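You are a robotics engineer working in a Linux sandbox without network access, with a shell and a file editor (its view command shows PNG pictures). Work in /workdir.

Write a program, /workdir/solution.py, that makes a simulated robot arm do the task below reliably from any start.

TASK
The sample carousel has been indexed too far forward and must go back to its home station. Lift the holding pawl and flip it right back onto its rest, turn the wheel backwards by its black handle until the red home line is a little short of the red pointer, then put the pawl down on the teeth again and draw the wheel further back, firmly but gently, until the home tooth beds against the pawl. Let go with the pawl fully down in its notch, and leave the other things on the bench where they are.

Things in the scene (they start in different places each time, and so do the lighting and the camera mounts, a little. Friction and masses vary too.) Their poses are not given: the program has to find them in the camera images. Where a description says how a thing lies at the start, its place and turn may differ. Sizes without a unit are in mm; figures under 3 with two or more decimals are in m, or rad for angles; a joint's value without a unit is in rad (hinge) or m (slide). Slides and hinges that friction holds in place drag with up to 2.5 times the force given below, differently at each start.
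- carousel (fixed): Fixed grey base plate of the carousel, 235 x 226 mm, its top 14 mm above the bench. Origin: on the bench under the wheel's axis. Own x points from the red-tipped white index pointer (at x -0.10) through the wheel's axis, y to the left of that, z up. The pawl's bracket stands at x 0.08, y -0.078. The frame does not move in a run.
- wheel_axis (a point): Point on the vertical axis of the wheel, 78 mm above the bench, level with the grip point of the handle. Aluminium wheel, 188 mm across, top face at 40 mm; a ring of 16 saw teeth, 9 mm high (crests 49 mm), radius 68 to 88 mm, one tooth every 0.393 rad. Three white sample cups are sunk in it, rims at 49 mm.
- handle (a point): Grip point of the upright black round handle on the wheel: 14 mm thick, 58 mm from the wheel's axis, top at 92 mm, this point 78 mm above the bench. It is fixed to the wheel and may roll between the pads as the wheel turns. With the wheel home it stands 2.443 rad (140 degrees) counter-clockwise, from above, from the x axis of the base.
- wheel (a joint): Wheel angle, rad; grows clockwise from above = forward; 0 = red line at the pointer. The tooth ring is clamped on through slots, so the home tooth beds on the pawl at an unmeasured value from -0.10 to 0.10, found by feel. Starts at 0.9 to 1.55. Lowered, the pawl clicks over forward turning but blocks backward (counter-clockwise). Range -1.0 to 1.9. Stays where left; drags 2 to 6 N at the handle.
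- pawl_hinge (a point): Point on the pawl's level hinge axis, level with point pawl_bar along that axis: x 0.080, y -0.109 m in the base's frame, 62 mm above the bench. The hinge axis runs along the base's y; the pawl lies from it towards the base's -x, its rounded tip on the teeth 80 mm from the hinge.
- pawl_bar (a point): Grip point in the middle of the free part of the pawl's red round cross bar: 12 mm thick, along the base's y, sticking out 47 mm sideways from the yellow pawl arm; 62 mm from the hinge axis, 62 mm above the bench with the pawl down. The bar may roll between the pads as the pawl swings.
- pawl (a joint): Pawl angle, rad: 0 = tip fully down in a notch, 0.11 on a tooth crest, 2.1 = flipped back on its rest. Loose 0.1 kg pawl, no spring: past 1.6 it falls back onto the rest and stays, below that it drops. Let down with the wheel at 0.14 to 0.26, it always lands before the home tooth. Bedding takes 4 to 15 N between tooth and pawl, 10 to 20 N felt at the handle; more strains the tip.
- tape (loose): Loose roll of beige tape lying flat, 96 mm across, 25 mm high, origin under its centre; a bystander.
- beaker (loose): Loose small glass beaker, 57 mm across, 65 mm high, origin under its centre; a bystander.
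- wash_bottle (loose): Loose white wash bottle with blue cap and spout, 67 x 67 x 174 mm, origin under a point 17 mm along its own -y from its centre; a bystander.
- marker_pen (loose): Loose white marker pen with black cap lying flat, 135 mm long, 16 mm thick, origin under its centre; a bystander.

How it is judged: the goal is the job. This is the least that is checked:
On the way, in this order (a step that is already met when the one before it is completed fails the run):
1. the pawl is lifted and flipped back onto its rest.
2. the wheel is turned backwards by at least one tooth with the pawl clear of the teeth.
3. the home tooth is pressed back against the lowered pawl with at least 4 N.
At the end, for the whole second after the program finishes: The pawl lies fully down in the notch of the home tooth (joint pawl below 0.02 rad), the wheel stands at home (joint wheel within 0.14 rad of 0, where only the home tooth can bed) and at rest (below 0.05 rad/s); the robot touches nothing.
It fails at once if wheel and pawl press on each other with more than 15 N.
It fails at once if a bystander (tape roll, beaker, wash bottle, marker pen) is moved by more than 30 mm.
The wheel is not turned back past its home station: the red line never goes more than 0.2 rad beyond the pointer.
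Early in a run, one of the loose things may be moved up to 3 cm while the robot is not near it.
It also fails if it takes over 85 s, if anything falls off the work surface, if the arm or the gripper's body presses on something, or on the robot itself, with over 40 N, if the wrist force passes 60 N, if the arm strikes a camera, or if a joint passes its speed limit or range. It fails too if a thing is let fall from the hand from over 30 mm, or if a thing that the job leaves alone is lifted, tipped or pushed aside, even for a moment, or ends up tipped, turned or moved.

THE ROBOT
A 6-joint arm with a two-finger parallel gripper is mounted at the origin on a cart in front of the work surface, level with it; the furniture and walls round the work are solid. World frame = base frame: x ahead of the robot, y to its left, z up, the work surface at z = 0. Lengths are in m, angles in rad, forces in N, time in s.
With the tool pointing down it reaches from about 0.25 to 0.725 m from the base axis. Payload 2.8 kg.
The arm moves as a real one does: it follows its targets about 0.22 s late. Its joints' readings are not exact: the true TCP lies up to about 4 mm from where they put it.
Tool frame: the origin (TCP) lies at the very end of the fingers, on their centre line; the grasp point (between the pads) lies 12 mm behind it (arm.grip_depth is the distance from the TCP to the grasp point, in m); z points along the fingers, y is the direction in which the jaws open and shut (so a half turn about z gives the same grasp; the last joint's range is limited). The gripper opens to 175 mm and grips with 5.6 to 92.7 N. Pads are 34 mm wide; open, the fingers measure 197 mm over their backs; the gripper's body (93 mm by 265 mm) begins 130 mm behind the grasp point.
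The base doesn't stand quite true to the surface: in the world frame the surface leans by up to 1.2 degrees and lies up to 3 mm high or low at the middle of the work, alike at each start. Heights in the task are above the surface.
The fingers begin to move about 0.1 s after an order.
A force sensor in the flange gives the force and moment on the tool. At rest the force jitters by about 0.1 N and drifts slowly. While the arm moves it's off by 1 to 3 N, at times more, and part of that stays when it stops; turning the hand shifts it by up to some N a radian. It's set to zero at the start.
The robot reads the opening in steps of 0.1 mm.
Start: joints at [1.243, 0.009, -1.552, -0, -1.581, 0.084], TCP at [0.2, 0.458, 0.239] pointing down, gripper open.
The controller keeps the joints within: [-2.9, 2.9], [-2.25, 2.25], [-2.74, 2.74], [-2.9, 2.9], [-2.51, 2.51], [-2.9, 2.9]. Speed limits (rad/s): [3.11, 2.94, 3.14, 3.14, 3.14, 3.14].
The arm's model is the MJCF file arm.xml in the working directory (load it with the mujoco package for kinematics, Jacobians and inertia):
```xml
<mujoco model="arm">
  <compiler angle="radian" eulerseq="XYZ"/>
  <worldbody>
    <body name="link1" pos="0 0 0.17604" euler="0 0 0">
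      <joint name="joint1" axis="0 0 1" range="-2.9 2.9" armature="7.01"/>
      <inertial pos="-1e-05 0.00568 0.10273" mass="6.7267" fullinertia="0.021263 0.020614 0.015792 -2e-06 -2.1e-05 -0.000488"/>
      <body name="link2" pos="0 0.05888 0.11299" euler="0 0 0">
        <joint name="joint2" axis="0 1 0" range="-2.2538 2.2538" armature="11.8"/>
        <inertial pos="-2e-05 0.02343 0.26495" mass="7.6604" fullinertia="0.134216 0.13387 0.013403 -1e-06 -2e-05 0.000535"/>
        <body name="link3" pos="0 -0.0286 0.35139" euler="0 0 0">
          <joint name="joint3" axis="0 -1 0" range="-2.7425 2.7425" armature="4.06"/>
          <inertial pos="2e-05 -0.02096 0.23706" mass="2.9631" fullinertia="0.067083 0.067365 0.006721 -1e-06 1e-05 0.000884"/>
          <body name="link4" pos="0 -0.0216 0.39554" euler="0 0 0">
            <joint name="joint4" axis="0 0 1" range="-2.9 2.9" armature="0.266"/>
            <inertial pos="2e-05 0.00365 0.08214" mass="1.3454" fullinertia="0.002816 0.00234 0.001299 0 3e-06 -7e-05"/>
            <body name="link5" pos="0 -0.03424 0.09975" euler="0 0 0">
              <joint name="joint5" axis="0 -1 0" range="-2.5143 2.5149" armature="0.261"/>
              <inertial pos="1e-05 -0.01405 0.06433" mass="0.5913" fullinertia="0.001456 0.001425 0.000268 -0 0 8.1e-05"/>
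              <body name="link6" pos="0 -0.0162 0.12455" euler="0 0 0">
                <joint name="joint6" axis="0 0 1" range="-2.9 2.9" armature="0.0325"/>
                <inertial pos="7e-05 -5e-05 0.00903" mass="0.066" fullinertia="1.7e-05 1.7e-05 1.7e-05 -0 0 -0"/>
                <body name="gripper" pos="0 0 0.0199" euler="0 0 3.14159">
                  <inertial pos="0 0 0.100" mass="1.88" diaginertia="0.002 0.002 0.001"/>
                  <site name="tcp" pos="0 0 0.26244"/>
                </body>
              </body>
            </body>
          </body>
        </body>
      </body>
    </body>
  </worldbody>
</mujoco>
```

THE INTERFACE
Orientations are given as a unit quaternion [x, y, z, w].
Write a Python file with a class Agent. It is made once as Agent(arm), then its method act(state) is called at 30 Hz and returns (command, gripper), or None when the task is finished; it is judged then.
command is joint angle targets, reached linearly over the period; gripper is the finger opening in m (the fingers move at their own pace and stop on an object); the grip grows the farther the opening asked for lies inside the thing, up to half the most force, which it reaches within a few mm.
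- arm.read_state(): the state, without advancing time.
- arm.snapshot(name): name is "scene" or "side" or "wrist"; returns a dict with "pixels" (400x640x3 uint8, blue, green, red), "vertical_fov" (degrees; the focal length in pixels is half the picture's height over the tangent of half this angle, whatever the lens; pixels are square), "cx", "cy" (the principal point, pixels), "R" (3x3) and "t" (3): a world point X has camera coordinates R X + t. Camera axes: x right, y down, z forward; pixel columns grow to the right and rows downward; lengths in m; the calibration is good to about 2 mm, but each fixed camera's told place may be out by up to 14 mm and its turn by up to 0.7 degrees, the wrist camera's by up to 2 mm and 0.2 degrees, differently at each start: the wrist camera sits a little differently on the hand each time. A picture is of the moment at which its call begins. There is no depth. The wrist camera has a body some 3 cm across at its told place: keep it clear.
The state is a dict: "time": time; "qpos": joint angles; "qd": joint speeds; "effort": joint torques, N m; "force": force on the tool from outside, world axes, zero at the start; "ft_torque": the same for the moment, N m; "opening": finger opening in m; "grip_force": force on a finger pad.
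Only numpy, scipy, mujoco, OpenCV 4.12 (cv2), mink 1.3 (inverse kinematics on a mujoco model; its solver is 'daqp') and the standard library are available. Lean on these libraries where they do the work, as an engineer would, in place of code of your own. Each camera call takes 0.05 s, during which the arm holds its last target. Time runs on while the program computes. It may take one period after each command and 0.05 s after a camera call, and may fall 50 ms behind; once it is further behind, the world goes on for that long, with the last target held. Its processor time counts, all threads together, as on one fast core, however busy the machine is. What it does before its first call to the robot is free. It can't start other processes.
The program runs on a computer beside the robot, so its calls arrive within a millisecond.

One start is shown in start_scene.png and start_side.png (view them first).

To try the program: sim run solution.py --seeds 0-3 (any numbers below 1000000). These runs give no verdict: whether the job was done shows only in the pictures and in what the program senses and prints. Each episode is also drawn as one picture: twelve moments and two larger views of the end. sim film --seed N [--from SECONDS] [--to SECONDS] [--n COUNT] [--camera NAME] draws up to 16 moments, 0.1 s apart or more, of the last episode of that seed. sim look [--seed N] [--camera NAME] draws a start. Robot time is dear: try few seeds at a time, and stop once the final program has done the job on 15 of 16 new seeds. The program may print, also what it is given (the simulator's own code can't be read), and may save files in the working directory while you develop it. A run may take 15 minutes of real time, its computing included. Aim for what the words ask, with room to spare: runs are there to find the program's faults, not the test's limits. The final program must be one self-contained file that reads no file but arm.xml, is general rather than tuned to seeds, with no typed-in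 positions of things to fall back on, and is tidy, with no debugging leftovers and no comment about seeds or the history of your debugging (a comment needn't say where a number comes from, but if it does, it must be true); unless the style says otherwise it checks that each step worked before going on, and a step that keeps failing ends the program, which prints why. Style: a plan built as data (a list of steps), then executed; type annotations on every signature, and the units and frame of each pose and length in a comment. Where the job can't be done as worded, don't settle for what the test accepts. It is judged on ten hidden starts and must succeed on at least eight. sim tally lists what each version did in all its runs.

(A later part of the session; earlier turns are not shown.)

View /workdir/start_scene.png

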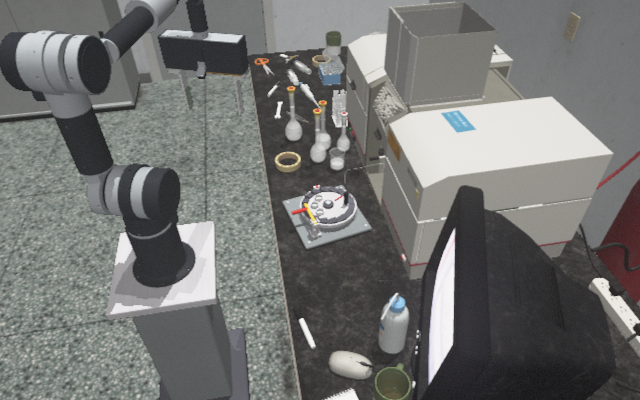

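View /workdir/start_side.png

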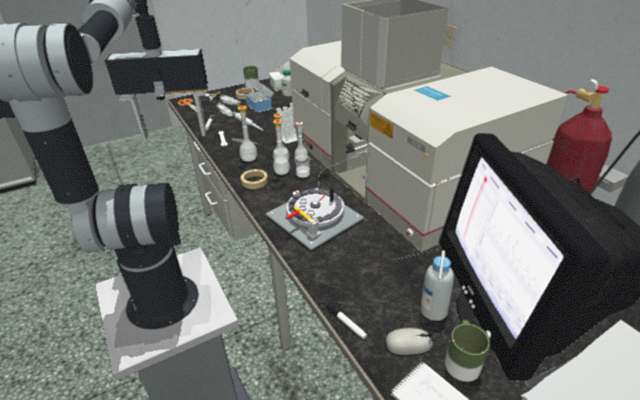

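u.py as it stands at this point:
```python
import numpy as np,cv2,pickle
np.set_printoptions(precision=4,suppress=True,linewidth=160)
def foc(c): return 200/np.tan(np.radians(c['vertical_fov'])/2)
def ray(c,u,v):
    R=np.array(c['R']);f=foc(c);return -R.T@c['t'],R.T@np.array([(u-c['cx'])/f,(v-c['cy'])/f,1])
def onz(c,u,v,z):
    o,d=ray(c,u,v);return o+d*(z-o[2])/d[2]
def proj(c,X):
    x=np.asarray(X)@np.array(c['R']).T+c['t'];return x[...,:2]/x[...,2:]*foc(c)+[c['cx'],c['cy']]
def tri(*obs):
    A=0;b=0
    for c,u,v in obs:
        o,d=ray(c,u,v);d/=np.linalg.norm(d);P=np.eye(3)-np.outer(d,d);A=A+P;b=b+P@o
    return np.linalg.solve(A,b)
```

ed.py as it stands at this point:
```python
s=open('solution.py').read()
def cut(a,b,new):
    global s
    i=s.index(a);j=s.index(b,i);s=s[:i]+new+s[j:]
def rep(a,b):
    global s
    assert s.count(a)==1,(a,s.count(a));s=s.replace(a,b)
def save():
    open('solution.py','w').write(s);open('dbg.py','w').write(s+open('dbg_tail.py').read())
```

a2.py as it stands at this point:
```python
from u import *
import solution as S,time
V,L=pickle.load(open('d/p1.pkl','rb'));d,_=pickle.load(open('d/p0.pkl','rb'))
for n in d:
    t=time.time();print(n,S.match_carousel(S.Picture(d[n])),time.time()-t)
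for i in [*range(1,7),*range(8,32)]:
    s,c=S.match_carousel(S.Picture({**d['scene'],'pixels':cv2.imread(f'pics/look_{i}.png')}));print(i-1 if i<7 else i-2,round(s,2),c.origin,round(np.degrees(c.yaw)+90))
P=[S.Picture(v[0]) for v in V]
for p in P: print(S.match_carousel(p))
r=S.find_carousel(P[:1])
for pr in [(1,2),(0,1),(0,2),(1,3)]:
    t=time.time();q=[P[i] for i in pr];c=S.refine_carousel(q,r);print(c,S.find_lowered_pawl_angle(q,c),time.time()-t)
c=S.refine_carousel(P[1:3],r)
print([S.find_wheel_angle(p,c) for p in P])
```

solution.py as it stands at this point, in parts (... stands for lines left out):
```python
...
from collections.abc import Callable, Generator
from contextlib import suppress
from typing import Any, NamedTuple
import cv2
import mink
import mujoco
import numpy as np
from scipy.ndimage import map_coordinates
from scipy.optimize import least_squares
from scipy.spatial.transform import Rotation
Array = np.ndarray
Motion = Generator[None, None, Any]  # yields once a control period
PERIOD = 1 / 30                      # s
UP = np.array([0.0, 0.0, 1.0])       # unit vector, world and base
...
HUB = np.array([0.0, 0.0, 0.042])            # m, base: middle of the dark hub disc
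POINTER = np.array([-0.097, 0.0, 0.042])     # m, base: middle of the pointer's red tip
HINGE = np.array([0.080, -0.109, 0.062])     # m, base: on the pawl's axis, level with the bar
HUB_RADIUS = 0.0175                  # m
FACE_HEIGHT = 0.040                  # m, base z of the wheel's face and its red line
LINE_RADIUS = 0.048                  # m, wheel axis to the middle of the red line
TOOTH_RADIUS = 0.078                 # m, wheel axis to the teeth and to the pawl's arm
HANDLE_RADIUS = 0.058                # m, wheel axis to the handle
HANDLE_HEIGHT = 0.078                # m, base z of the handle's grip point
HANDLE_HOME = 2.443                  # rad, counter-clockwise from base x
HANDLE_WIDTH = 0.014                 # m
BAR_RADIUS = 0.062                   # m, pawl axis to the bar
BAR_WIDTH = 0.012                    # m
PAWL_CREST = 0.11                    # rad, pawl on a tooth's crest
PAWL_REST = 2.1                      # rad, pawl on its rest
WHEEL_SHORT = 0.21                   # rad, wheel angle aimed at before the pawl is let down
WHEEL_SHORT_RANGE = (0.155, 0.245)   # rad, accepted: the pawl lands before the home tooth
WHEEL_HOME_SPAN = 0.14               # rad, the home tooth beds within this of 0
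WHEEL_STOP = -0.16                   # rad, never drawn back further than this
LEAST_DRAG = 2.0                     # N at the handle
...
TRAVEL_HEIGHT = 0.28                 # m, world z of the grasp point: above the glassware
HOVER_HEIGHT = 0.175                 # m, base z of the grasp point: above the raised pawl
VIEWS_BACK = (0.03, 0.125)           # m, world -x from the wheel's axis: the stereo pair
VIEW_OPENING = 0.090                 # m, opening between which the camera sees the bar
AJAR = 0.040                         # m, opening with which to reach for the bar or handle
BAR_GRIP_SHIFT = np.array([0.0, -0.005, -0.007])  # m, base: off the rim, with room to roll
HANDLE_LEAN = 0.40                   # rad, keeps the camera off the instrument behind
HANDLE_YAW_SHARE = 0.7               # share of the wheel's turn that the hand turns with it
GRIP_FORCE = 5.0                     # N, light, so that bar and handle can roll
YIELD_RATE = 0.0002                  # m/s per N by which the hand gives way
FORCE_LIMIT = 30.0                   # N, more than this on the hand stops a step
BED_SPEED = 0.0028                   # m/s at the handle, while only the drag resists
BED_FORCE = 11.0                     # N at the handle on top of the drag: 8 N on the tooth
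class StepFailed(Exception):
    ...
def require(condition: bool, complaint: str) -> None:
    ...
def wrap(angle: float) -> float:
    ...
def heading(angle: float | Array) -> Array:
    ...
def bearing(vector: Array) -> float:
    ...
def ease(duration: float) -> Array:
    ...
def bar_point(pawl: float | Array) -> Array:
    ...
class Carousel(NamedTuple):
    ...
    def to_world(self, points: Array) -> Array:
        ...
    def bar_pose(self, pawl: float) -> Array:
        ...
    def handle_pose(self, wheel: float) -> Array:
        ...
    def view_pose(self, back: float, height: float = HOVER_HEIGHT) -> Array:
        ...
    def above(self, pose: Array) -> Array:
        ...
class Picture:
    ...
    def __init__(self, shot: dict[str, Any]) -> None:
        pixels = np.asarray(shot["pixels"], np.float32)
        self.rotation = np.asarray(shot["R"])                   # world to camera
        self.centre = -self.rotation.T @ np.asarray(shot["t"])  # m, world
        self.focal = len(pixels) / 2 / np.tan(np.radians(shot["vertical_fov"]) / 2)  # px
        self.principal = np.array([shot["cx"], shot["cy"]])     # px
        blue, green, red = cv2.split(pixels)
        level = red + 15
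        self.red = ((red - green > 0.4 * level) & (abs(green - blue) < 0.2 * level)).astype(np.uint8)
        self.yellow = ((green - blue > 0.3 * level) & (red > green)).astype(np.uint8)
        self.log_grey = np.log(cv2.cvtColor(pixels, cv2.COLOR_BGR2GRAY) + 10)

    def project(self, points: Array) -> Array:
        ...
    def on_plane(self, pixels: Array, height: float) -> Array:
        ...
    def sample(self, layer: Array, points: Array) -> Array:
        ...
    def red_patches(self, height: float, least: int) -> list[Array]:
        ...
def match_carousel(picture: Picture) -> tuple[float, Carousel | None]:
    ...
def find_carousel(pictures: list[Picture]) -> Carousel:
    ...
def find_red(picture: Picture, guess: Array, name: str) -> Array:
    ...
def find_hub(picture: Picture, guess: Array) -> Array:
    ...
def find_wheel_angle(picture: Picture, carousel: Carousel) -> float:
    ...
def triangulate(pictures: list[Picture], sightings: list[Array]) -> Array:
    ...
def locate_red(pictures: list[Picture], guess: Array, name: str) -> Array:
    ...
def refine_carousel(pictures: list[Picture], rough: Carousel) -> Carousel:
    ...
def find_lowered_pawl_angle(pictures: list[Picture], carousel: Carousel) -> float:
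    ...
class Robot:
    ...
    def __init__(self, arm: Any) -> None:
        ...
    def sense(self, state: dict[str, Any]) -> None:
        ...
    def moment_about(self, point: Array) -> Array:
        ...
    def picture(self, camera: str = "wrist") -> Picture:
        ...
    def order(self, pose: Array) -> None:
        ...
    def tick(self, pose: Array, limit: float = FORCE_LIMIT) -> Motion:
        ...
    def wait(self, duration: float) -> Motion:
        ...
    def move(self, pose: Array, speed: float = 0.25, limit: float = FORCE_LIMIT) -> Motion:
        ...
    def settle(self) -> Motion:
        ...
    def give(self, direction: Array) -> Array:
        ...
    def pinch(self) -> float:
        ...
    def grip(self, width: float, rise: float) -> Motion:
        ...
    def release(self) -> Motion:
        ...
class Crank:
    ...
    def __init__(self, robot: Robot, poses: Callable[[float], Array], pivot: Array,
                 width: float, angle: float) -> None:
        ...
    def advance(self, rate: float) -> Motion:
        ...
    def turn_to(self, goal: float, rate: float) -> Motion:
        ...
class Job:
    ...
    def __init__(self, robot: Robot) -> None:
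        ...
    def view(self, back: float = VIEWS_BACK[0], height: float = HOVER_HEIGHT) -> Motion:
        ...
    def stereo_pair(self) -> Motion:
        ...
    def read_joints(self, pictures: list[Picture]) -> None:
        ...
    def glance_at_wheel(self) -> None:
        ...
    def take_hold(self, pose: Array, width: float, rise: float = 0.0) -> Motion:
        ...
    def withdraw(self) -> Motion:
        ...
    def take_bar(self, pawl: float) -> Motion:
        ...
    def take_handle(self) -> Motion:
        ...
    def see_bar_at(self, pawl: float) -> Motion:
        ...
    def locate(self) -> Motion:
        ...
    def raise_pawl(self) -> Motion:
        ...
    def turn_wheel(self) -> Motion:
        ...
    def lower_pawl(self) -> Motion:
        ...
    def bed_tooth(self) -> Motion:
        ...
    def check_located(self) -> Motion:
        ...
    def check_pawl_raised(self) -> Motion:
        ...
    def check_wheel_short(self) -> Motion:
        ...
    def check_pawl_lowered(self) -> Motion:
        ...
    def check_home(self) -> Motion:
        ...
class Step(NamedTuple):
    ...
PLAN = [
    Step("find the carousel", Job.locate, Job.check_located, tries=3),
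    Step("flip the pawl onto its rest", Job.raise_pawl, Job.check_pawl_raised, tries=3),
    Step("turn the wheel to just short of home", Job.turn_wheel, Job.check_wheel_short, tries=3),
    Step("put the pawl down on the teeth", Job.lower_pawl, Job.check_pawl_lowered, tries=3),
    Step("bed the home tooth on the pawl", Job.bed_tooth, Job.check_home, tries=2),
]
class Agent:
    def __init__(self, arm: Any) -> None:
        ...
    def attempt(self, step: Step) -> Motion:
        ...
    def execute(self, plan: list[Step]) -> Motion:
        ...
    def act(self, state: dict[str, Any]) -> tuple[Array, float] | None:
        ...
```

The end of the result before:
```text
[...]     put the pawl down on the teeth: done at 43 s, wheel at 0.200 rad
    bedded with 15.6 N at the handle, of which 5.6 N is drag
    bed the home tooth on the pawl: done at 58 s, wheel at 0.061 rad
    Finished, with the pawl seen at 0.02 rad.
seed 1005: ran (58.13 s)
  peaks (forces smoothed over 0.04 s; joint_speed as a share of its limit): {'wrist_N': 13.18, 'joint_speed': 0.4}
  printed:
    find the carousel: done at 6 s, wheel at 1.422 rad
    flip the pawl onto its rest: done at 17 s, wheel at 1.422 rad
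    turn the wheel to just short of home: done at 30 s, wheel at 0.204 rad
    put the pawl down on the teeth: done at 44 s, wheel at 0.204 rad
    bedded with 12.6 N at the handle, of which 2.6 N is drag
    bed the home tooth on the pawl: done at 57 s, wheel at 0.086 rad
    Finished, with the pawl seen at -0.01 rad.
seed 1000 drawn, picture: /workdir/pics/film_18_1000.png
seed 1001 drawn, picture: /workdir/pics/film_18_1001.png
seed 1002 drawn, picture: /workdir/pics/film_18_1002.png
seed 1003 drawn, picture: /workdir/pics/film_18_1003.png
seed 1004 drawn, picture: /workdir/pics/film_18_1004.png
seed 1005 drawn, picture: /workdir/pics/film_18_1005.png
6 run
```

```bash
cd /workdir; sim run solution.py --seeds 1006-1015 | grep -v "drawn\|find the carousel: done\|rest: done\|teeth: done"; sim tally | tail -3; python - <<'E'
import cv2,glob,numpy as np
ims=[cv2.putText(cv2.imread(glob.glob(f'pics/film_*_{s}.png')[0])[675:975,60:510].copy(),str(s),(5,25),0,.8,(0,255,255),2) for s in range(1000,1016)]
cv2.imwrite('m.png',np.vstack([np.hstack(ims[k:k+4]) for k in range(0,16,4)]))
E
```

View /workdir/m.png

```text
seed 1006: ran (61.0 s)
  peaks (forces smoothed over 0.04 s; joint_speed as a share of its limit): {'wrist_N': 17.47, 'joint_speed': 0.37}
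  printed:
    turn the wheel to just short of home: done at 30 s, wheel at 0.208 rad
    bedded with 12.3 N at the handle, of which 2.2 N is drag
    bed the home tooth on the pawl: done at 60 s, wheel at -0.027 rad
    Finished, with the pawl seen at 0.02 rad.
seed 1007: ran (56.83 s)
  peaks (forces smoothed over 0.04 s; joint_speed as a share of its limit): {'wrist_N': 14.01, 'joint_speed': 0.32}
  printed:
    turn the wheel to just short of home: done at 29 s, wheel at 0.187 rad
    bedded with 14.1 N at the handle, of which 3.8 N is drag
    bed the home tooth on the pawl: done at 55 s, wheel at 0.075 rad
    Finished, with the pawl seen at 0.01 rad.
seed 1008: ran (58.57 s)
  peaks (forces smoothed over 0.04 s; joint_speed as a share of its limit): {'wrist_N': 14.7, 'joint_speed': 0.49}
  printed:
    turn the wheel to just short of home: done at 30 s, wheel at 0.198 rad
    bedded with 14.6 N at the handle, of which 4.6 N is drag
    bed the home tooth on the pawl: done at 57 s, wheel at 0.074 rad
    Finished, with the pawl seen at 0.01 rad.
seed 1009: ran (57.97 s)
  peaks (forces smoothed over 0.04 s; joint_speed as a share of its limit): {'wrist_N': 19.37, 'joint_speed': 0.34}
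  printed:
    turn the wheel to just short of home: done at 30 s, wheel at 0.180 rad
    bedded with 13.0 N at the handle, of which 3.0 N is drag
    bed the home tooth on the pawl: done at 57 s, wheel at 0.022 rad
    Finished, with the pawl seen at -0.01 rad.
seed 1010: ran (62.43 s)
  peaks (forces smoothed over 0.04 s; joint_speed as a share of its limit): {'wrist_N': 18.23, 'joint_speed': 0.4}
  printed:
    turn the wheel to just short of home: done at 31 s, wheel at 0.193 rad
    bedded with 15.1 N at the handle, of which 5.3 N is drag
    bed the home tooth on the pawl: done at 61 s, wheel at 0.050 rad
    Finished, with the pawl seen at -0.01 rad.
seed 1011: ran (58.9 s)
  peaks (forces smoothed over 0.04 s; joint_speed as a share of its limit): {'wrist_N': 14.32, 'joint_speed': 0.32}
  printed:
    turn the wheel to just short of home: done at 28 s, wheel at 0.202 rad
    bedded with 14.9 N at the handle, of which 4.7 N is drag
    bed the home tooth on the pawl: done at 58 s, wheel at -0.013 rad
    Finished, with the pawl seen at 0.01 rad.
seed 1012: ran (57.6 s)
  peaks (forces smoothed over 0.04 s; joint_speed as a share of its limit): {'wrist_N': 14.7, 'joint_speed': 0.34}
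  printed:
    turn the wheel to just short of home: done at 29 s, wheel at 0.193 rad
    bedded with 14.1 N at the handle, of which 4.1 N is drag
    bed the home tooth on the pawl: done at 56 s, wheel at 0.031 rad
    Finished, with the pawl seen at -0.00 rad.
seed 1013: ran (60.97 s)
  peaks (forces smoothed over 0.04 s; joint_speed as a share of its limit): {'wrist_N': 18.14, 'joint_speed': 0.36}
  printed:
    turn the wheel to just short of home: done at 30 s, wheel at 0.204 rad
    bedded with 13.7 N at the handle, of which 4.0 N is drag
    bed the home tooth on the pawl: done at 60 s, wheel at -0.062 rad
    Finished, with the pawl seen at -0.02 rad.
seed 1014: ran (62.0 s)
  peaks (forces smoothed over 0.04 s; joint_speed as a share of its limit): {'wrist_N': 17.27, 'joint_speed': 0.37}
  printed:
    turn the wheel to just short of home: done at 30 s, wheel at 0.209 rad
    bedded with 16.0 N at the handle, of which 6.0 N is drag
    bed the home tooth on the pawl: done at 61 s, wheel at -0.053 rad
    Finished, with the pawl seen at 0.00 rad.
seed 1015: ran (8.18 s)
  peaks (forces smoothed over 0.04 s; joint_speed as a share of its limit): {'wrist_N': 1.07, 'joint_speed': 0.27}
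  printed:
    find the carousel: broke off, no carousel in the picture
    find the carousel: check failed, the carousel's pose is not known
    find the carousel: broke off, no carousel in the picture
    find the carousel: check failed, the carousel's pose is not known
    find the carousel: broke off, no carousel in the picture
    find the carousel: check failed, the carousel's pose is not known
    Giving up: could not find the carousel in 3 tries.
10 run
version 6, dbg.py: 2 runs, on seeds 17,19; peak wrist force 16 N, highest fall 0 mm, largest shift of a thing to be left alone 0 mm
version 7, dbg.py: 2 runs, on seeds 15,28; peak wrist force 19 N, highest fall 0 mm, largest shift of a thing to be left alone 1 mm
version 8, solution.py as it stands: 16 runs, on seeds 1000-1015; peak wrist force 19 N, highest fall 0 mm, largest shift of a thing to be left alone 2 mm
```

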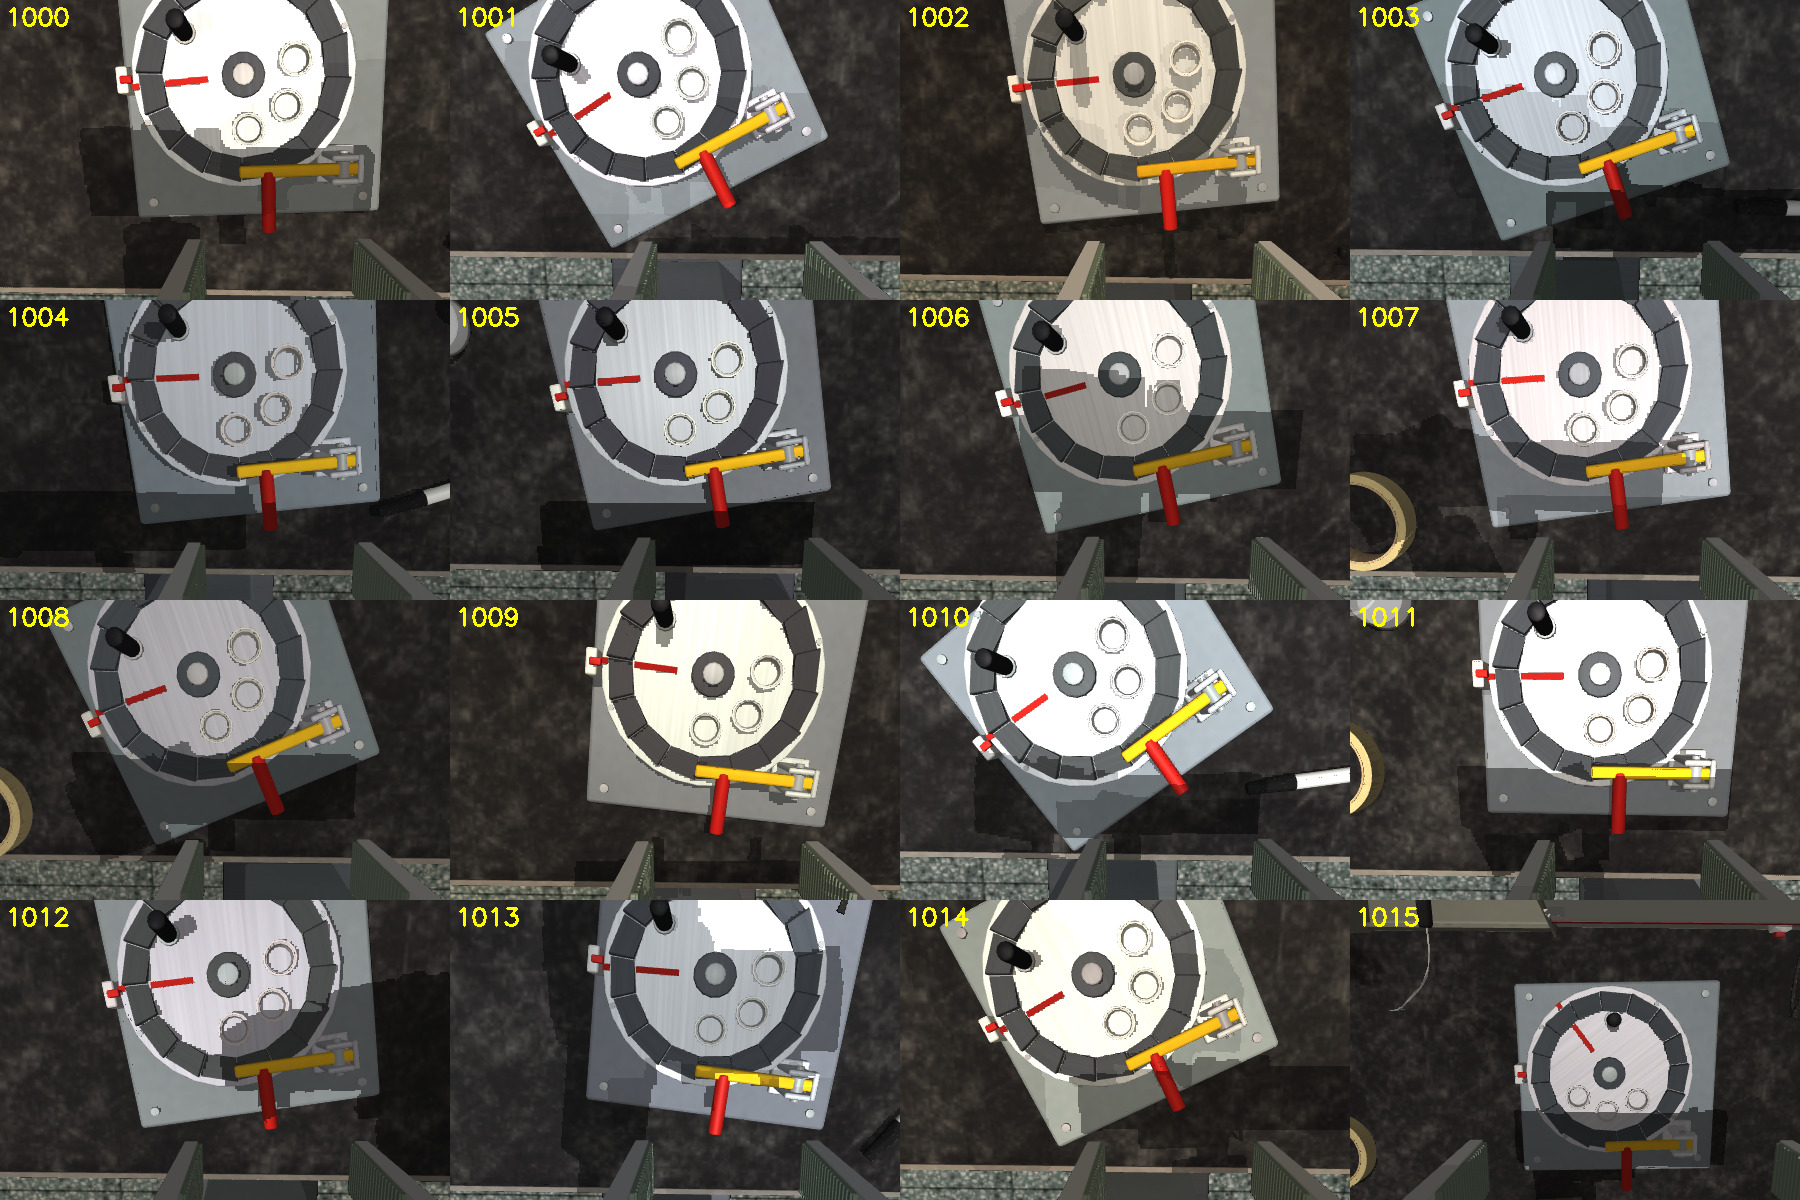

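```bash
cd /workdir; sim look --seed 1015; python - <<'E'
from u import *
import glob,solution as S
out=[]
for s in (1015,1010,1011,1003):
    im=cv2.imread(glob.glob(f'pics/film_*_{s}.png')[0])[675:,:600]
    p=S.Picture(dict(pixels=im,R=np.eye(3),t=np.zeros(3),vertical_fov=56,cx=0,cy=0))
    if s==1015: print('bar',im[255:285:6,249],'arm',im[246,232:275:8],'face',im[160,280],'teeth',im[160,326])
    o=im.copy();o[p.red>0]=(255,0,255);o[p.yellow>0]=(0,255,0);out.append(o)
cv2.imwrite('m.png',np.vstack([np.hstack(out[:2]),np.hstack(out[2:])]))
for r in range(10):
    L,V=pickle.load(open(f'd/r{r}.pkl','rb'));print([round(S.match_carousel(S.Picture(v[2]))[0],2) for v in V[:3]])
E
```

View /workdir/m.png

```text
picture: /workdir/pics/look_32.png
bar [[58 58 55]
 [70 73 71]
 [59 58 56]
 [17 18 19]
 [14 14 15]] arm [[12 12 13]
 [59 58 56]
 [59 58 56]
 [59 58 56]
 [59 59 56]
 [59 58 56]] face [200 199 205] teeth [69 67 64]
[0.81, 0.62, 0.83]
[0.81, 0.62, 0.83]
[0.81, 0.94, 0.96]
[0.64, 0.85, 0.91]
[0.71, 0.91, 1.0]
[0.9, 0.7, 0.96]
[0.71, 0.91, 1.0]
[0.48, 0.88, 0.53]
[0.64, 0.85, 0.91]
[0.9, 0.7, 0.96]
```

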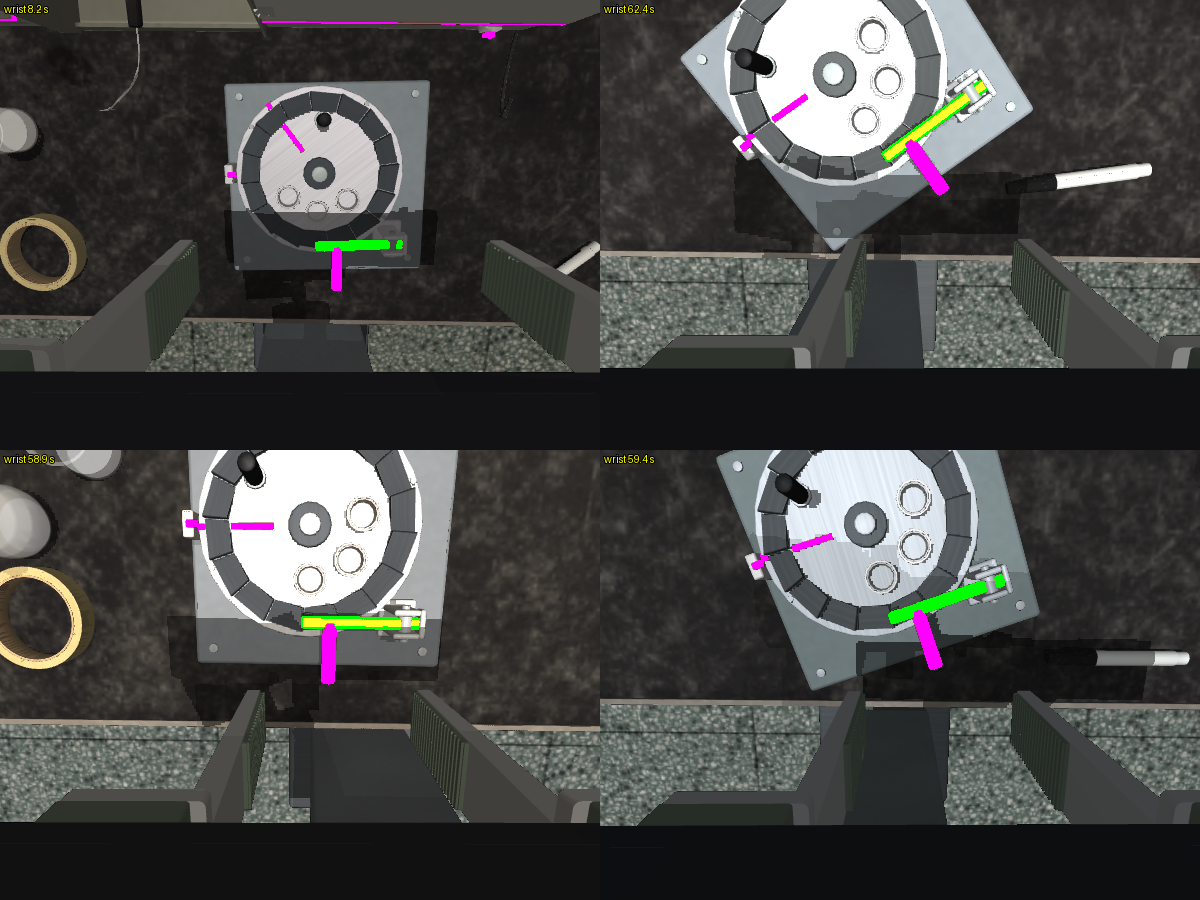

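```bash
cd /workdir; sim run dbg.py --seeds 1015 | tail -5; python - <<'E'
from u import *
import solution as S
L,V=pickle.load(open('d/r10.pkl','rb'));out=[]
for t,n,c in V: print(t,n,S.match_carousel(S.Picture(c)))
for t,n,c in V[:3]:
    p=S.Picture(c);im=c['pixels'];o=im.copy();o[p.red>0]=(255,0,255);o[p.yellow>0]=(0,255,0);out.append(np.vstack([im,o]))
cv2.imwrite('m.png',np.hstack(out))
E
```

View /workdir/m.png

```text
    find the carousel: check failed, the carousel's pose is not known
    Giving up: could not find the carousel in 3 tries.
    log 10 Carousel(origin=array([ 5.41350143e-01,  2.24275489e-02, -1.04083409e-16]), yaw=-1.5969762655748114) nan
seed 1015 drawn, picture: /workdir/pics/film_29_1015.png
1 run
0.0 scene (0.7361570605726503, Carousel(origin=array([ 0.5352, -0.0077,  0.    ]), yaw=-1.5882496193148399))
0.0 side (0.6747635119043027, Carousel(origin=array([ 0.5425,  0.0228, -0.    ]), yaw=-1.5969762655748116))
3.7667 wrist (0.0008223523518085677, Carousel(origin=array([ 0.5434, -0.0014, -0.    ]), yaw=-1.6580627893946132))
3.85 scene (0.6407885056277602, Carousel(origin=array([ 0.5353, -0.0091,  0.    ]), yaw=-1.5969762655748116))
3.85 side (0.720834518502923, Carousel(origin=array([ 0.5419,  0.0222, -0.    ]), yaw=-1.5969762655748116))
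5.35 wrist (0.059140784468612775, Carousel(origin=array([ 0.5459, -0.0045,  0.    ]), yaw=-1.684242728174528))
5.4333 scene (0.6407885056277602, Carousel(origin=array([ 0.5354, -0.01  ,  0.    ]), yaw=-1.6057029118347832))
5.4333 side (0.7820023502084067, Carousel(origin=array([ 0.5414,  0.0224, -0.    ]), yaw=-1.5969762655748114))
6.8 wrist (0.07522815718883774, Carousel(origin=array([ 0.5447, -0.0026,  0.    ]), yaw=-1.666789435654585))
```

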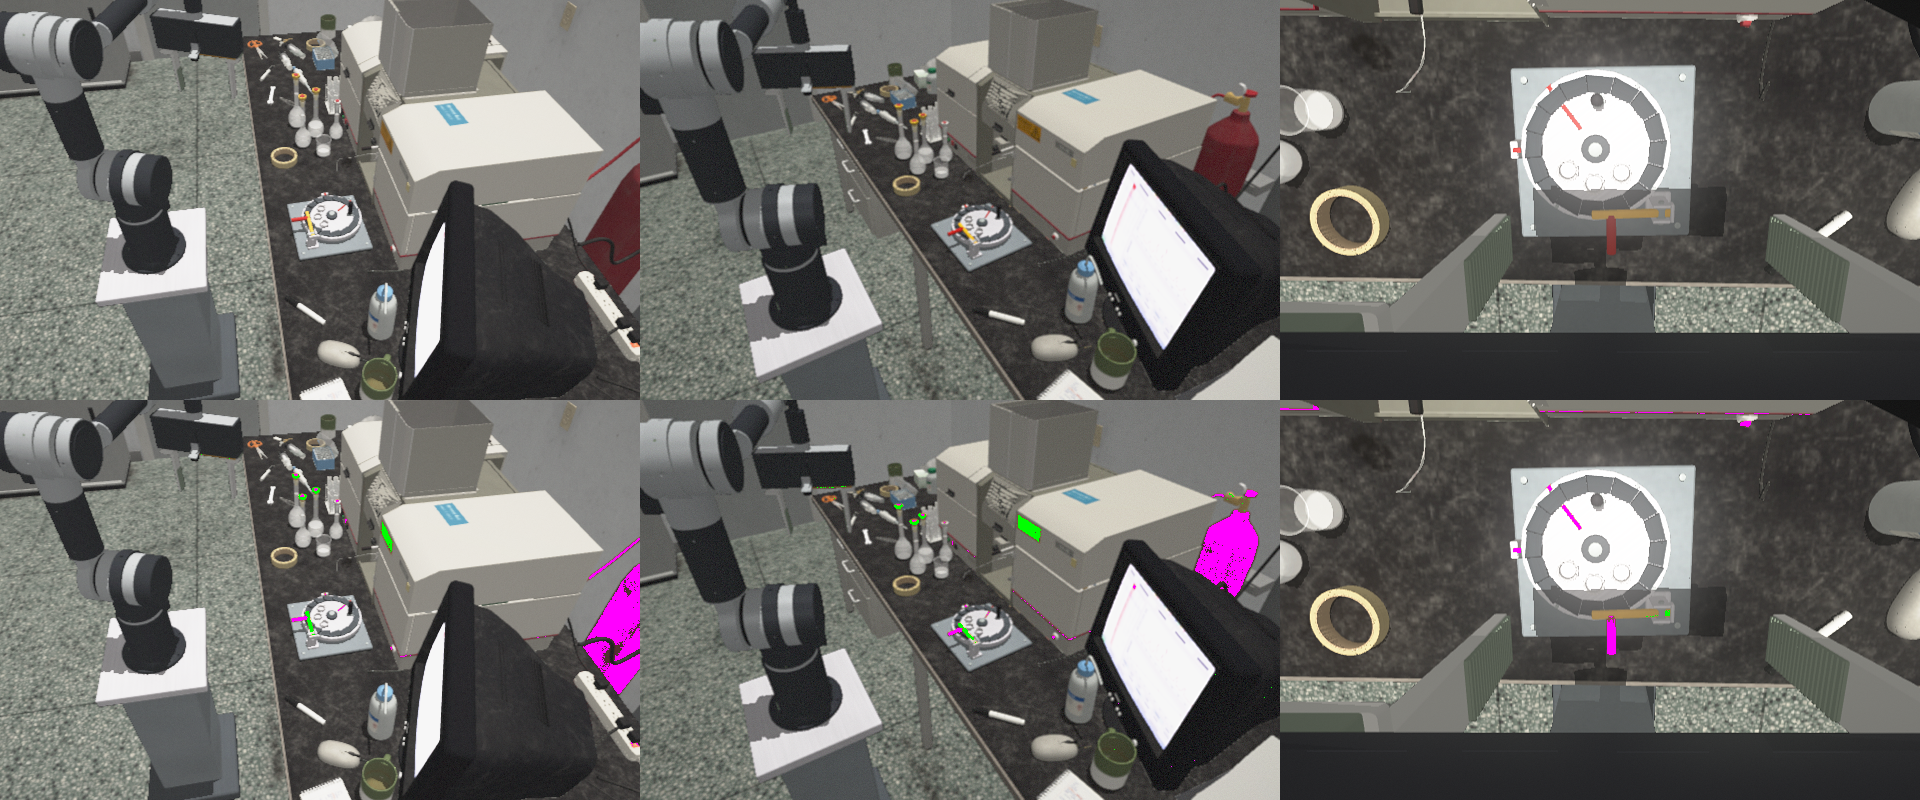

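```bash
cd /workdir; cp solution.py old.py; python - <<'E'
from ed import *
cut('        level = red + 15','        self.log_grey','''        # Glare from the wheel lays a white veil over its surroundings; colours are judged
        # without it. The darkest channel nearby tells how thick it is.
        veil = cv2.blur(cv2.erode(cv2.min(blue, green), np.ones((21, 21))), (9, 9))
        level = np.maximum(red - veil, 0) + 40
        self.red = np.uint8((red - green > 0.4 * level) & (abs(green - blue) < 0.2 * level))
        self.yellow = np.uint8((green - blue > 0.25 * level) & (red > 0.9 * green))
''')
save()
E
cat > a3.py <<'E'
from u import *
import solution as N, old as O, time
def glare(c,k):
    im=c['pixels'].astype(np.float32);b=cv2.GaussianBlur((im.min(2)>200).astype(np.float32),(0,0),60)
    return {**c,'pixels':np.clip(im+k*(b/max(b.max(),1e-3))[...,None],0,255).astype(np.uint8)}
for r in (1,2,6,7,8,9,10):
    L,V=pickle.load(open(f'd/r{r}.pkl','rb'))
    for nm,S,k in(('old',O,0),('new',N,0),('old+g',O,80),('new+g',N,80)):
        P=[S.Picture(glare(v[2],k) if k else v[2]) for v in V]
        print(r,f'{nm:6}',[round(S.match_carousel(p)[0],2) for p in P[:3]],end=' ')
        try:
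            if r!=10:
                c=S.refine_carousel(P[3:5],S.find_carousel(P[2:3]))
                print((c.origin*1e3).round(1),round(c.yaw,3),'pawl',round(S.find_lowered_pawl_angle(P[3:5],c),3),round(S.find_lowered_pawl_angle(P[-2:],c),3),end=' ')
                print([round(S.find_wheel_angle(p,c),3) for p in [P[3]]+P[6:]],end='')
        except S.StepFailed as e: print('FAIL',e,end='')
        print()
t=time.process_time();N.Picture(V[2][2]);print(time.process_time()-t)
d,_=pickle.load(open('d/p0.pkl','rb'))
print([round(N.match_carousel(N.Picture({**d['scene'],'pixels':cv2.imread(f'pics/look_{i}.png')}))[0],2) for i in [*range(1,7),*range(8,33)]])
E
python a3.py
```

```text
1 old    [0.81, 0.62, 0.83] [533.9   8.6   3.7] -1.557 pawl 0.057 0.008 [1.407, 1.409, 0.301, 0.212, 0.198, 0.201, 0.208, 0.086, 0.078]
1 new    [0.83, 0.81, 0.83] [533.9   8.6   3.8] -1.557 pawl 0.07 0.04 [1.409, 1.41, 0.302, 0.208, 0.198, 0.201, 0.206, 0.085, 0.078]
1 old+g  [0.81, 0.59, 0.3] [533.9   8.6   4.6] -1.555 pawl 0.043 0.005 [1.41, 1.406, 0.305, 0.205, 0.2, 0.202, 0.205, 0.077, 0.08]
1 new+g  [0.83, 0.8, 0.33] [533.9   8.6   3.9] -1.558 pawl 0.072 0.038 [1.411, 1.412, 0.297, 0.21, 0.198, 0.201, 0.208, 0.088, 0.078]
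2 old    [0.81, 0.94, 0.96] [507.2 -40.7   4.9] -1.165 pawl 0.036 0.007 [1.305, 1.303, 0.314, 0.208, 0.193, 0.196, 0.205, 0.002, 0.005]
2 new    [0.99, 0.96, 1.0] [507.2 -40.7   4.6] -1.165 pawl 0.033 0.004 [1.305, 1.304, 0.316, 0.205, 0.199, 0.192, 0.21, 0.005, 0.009]
2 old+g  [0.63, 0.93, 0.0] FAIL no carousel in the picture
2 new+g  [0.95, 0.96, 0.58] [507.2 -40.7   4.4] -1.165 pawl 0.048 0.009 [1.304, 1.304, 0.316, 0.205, 0.199, 0.192, 0.21, 0.002, 0.01]
6 old    [0.71, 0.91, 1.0] [552.1 -81.    7.1] -1.479 pawl 0.075 -0.022 [1.046, 1.042, 0.316, 0.212, 0.193, 0.2, 0.208, -0.023, -0.023]
6 new    [0.74, 0.92, 1.0] [552.1 -81.    7. ] -1.479 pawl 0.078 -0.016 [1.046, 1.044, 0.314, 0.209, 0.194, 0.199, 0.215, -0.023, -0.023]
6 old+g  [0.61, 0.84, 1.0] [552.1 -81.    6.8] -1.479 pawl 0.082 -0.003 FAIL the red home line is not to be seen
6 new+g  [0.74, 0.85, 1.0] [552.1 -81.    6.9] -1.479 pawl 0.08 -0.015 [1.045, 1.042, 0.316, 0.211, 0.195, 0.198, 0.212, -0.02, -0.022]
7 old    [0.48, 0.88, 0.53] [527.  189.6   0.5] -1.213 pawl 0.087 0.011 [1.108, 1.096, 0.313, 0.199, 0.181, 0.185, 0.197, 0.038, 0.034]
7 new    [0.58, 0.94, 0.92] [527.  189.6   0.4] -1.213 pawl 0.108 0.026 [1.109, 1.096, 0.313, 0.199, 0.181, 0.181, 0.197, 0.043, 0.041]
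7 old+g  [0.23, 0.86, 0.02] FAIL no carousel in the picture
7 new+g  [0.58, 0.9, 0.56] [527.  189.6   0.5] -1.214 pawl 0.106 0.025 [1.105, 1.096, 0.312, 0.198, 0.182, 0.181, 0.197, 0.041, 0.041]
8 old    [0.64, 0.85, 0.91] [523.5 196.6   1.7] -1.223 pawl 0.07 0.019 [1.262, 1.221, 0.325, 0.205, 0.198, 0.204, 0.19, -0.08, -0.074]
8 new    [0.73, 0.87, 0.96] [523.5 196.6   1.9] -1.223 pawl 0.076 0.032 [1.264, 1.219, 0.329, 0.212, 0.197, 0.204, 0.187, -0.075, -0.075]
8 old+g  [0.13, 0.82, 0.07] FAIL no carousel in the picture
8 new+g  [0.65, 0.87, 0.42] [523.4 196.6   2. ] -1.223 pawl 0.074 0.034 [1.26, 1.221, 0.329, 0.212, 0.206, 0.206, 0.187, -0.075, -0.071]
9 old    [0.9, 0.7, 0.96] [528.5 171.6   0.3] -1.789 pawl 0.044 -0.014 [0.951, 0.939, 0.326, 0.221, 0.202, 0.209, 0.215, -0.035, -0.034]
9 new    [0.92, 0.77, 0.96] [528.5 171.6   0.2] -1.789 pawl 0.044 -0.013 [0.949, 0.938, 0.327, 0.22, 0.201, 0.209, 0.215, -0.035, -0.034]
9 old+g  [0.91, 0.6, 0.7] [528.5 171.6   0. ] -1.788 pawl 0.037 -0.011 [0.951, 0.917, 0.322, 0.211, 0.213, 0.209, 0.221, -0.034, -0.037]
9 new+g  [0.92, 0.77, 0.96] [528.5 171.6   0.2] -1.789 pawl 0.05 -0.016 [0.946, 0.94, 0.326, 0.222, 0.202, 0.209, 0.213, -0.035, -0.034]
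10 old    [0.74, 0.67, 0.0] 
10 new    [0.82, 0.86, 0.96] 
10 old+g  [0.66, 0.64, 0.0] 
10 new+g  [0.78, 0.82, 0.2] 
0.003968570000001392
[0.83, 0.87, 0.65, 0.91, 0.87, 0.76, 0.79, 0.83, 0.67, 0.96, 0.92, 0.66, 0.88, 1.0, 0.9, 0.69, 0.7, 0.67, 0.77, 0.45, 1.0, 0.62, 0.88, 0.77, 0.79, 0.81, 0.83, 0.78, 0.96, 0.7, 0.87]
```

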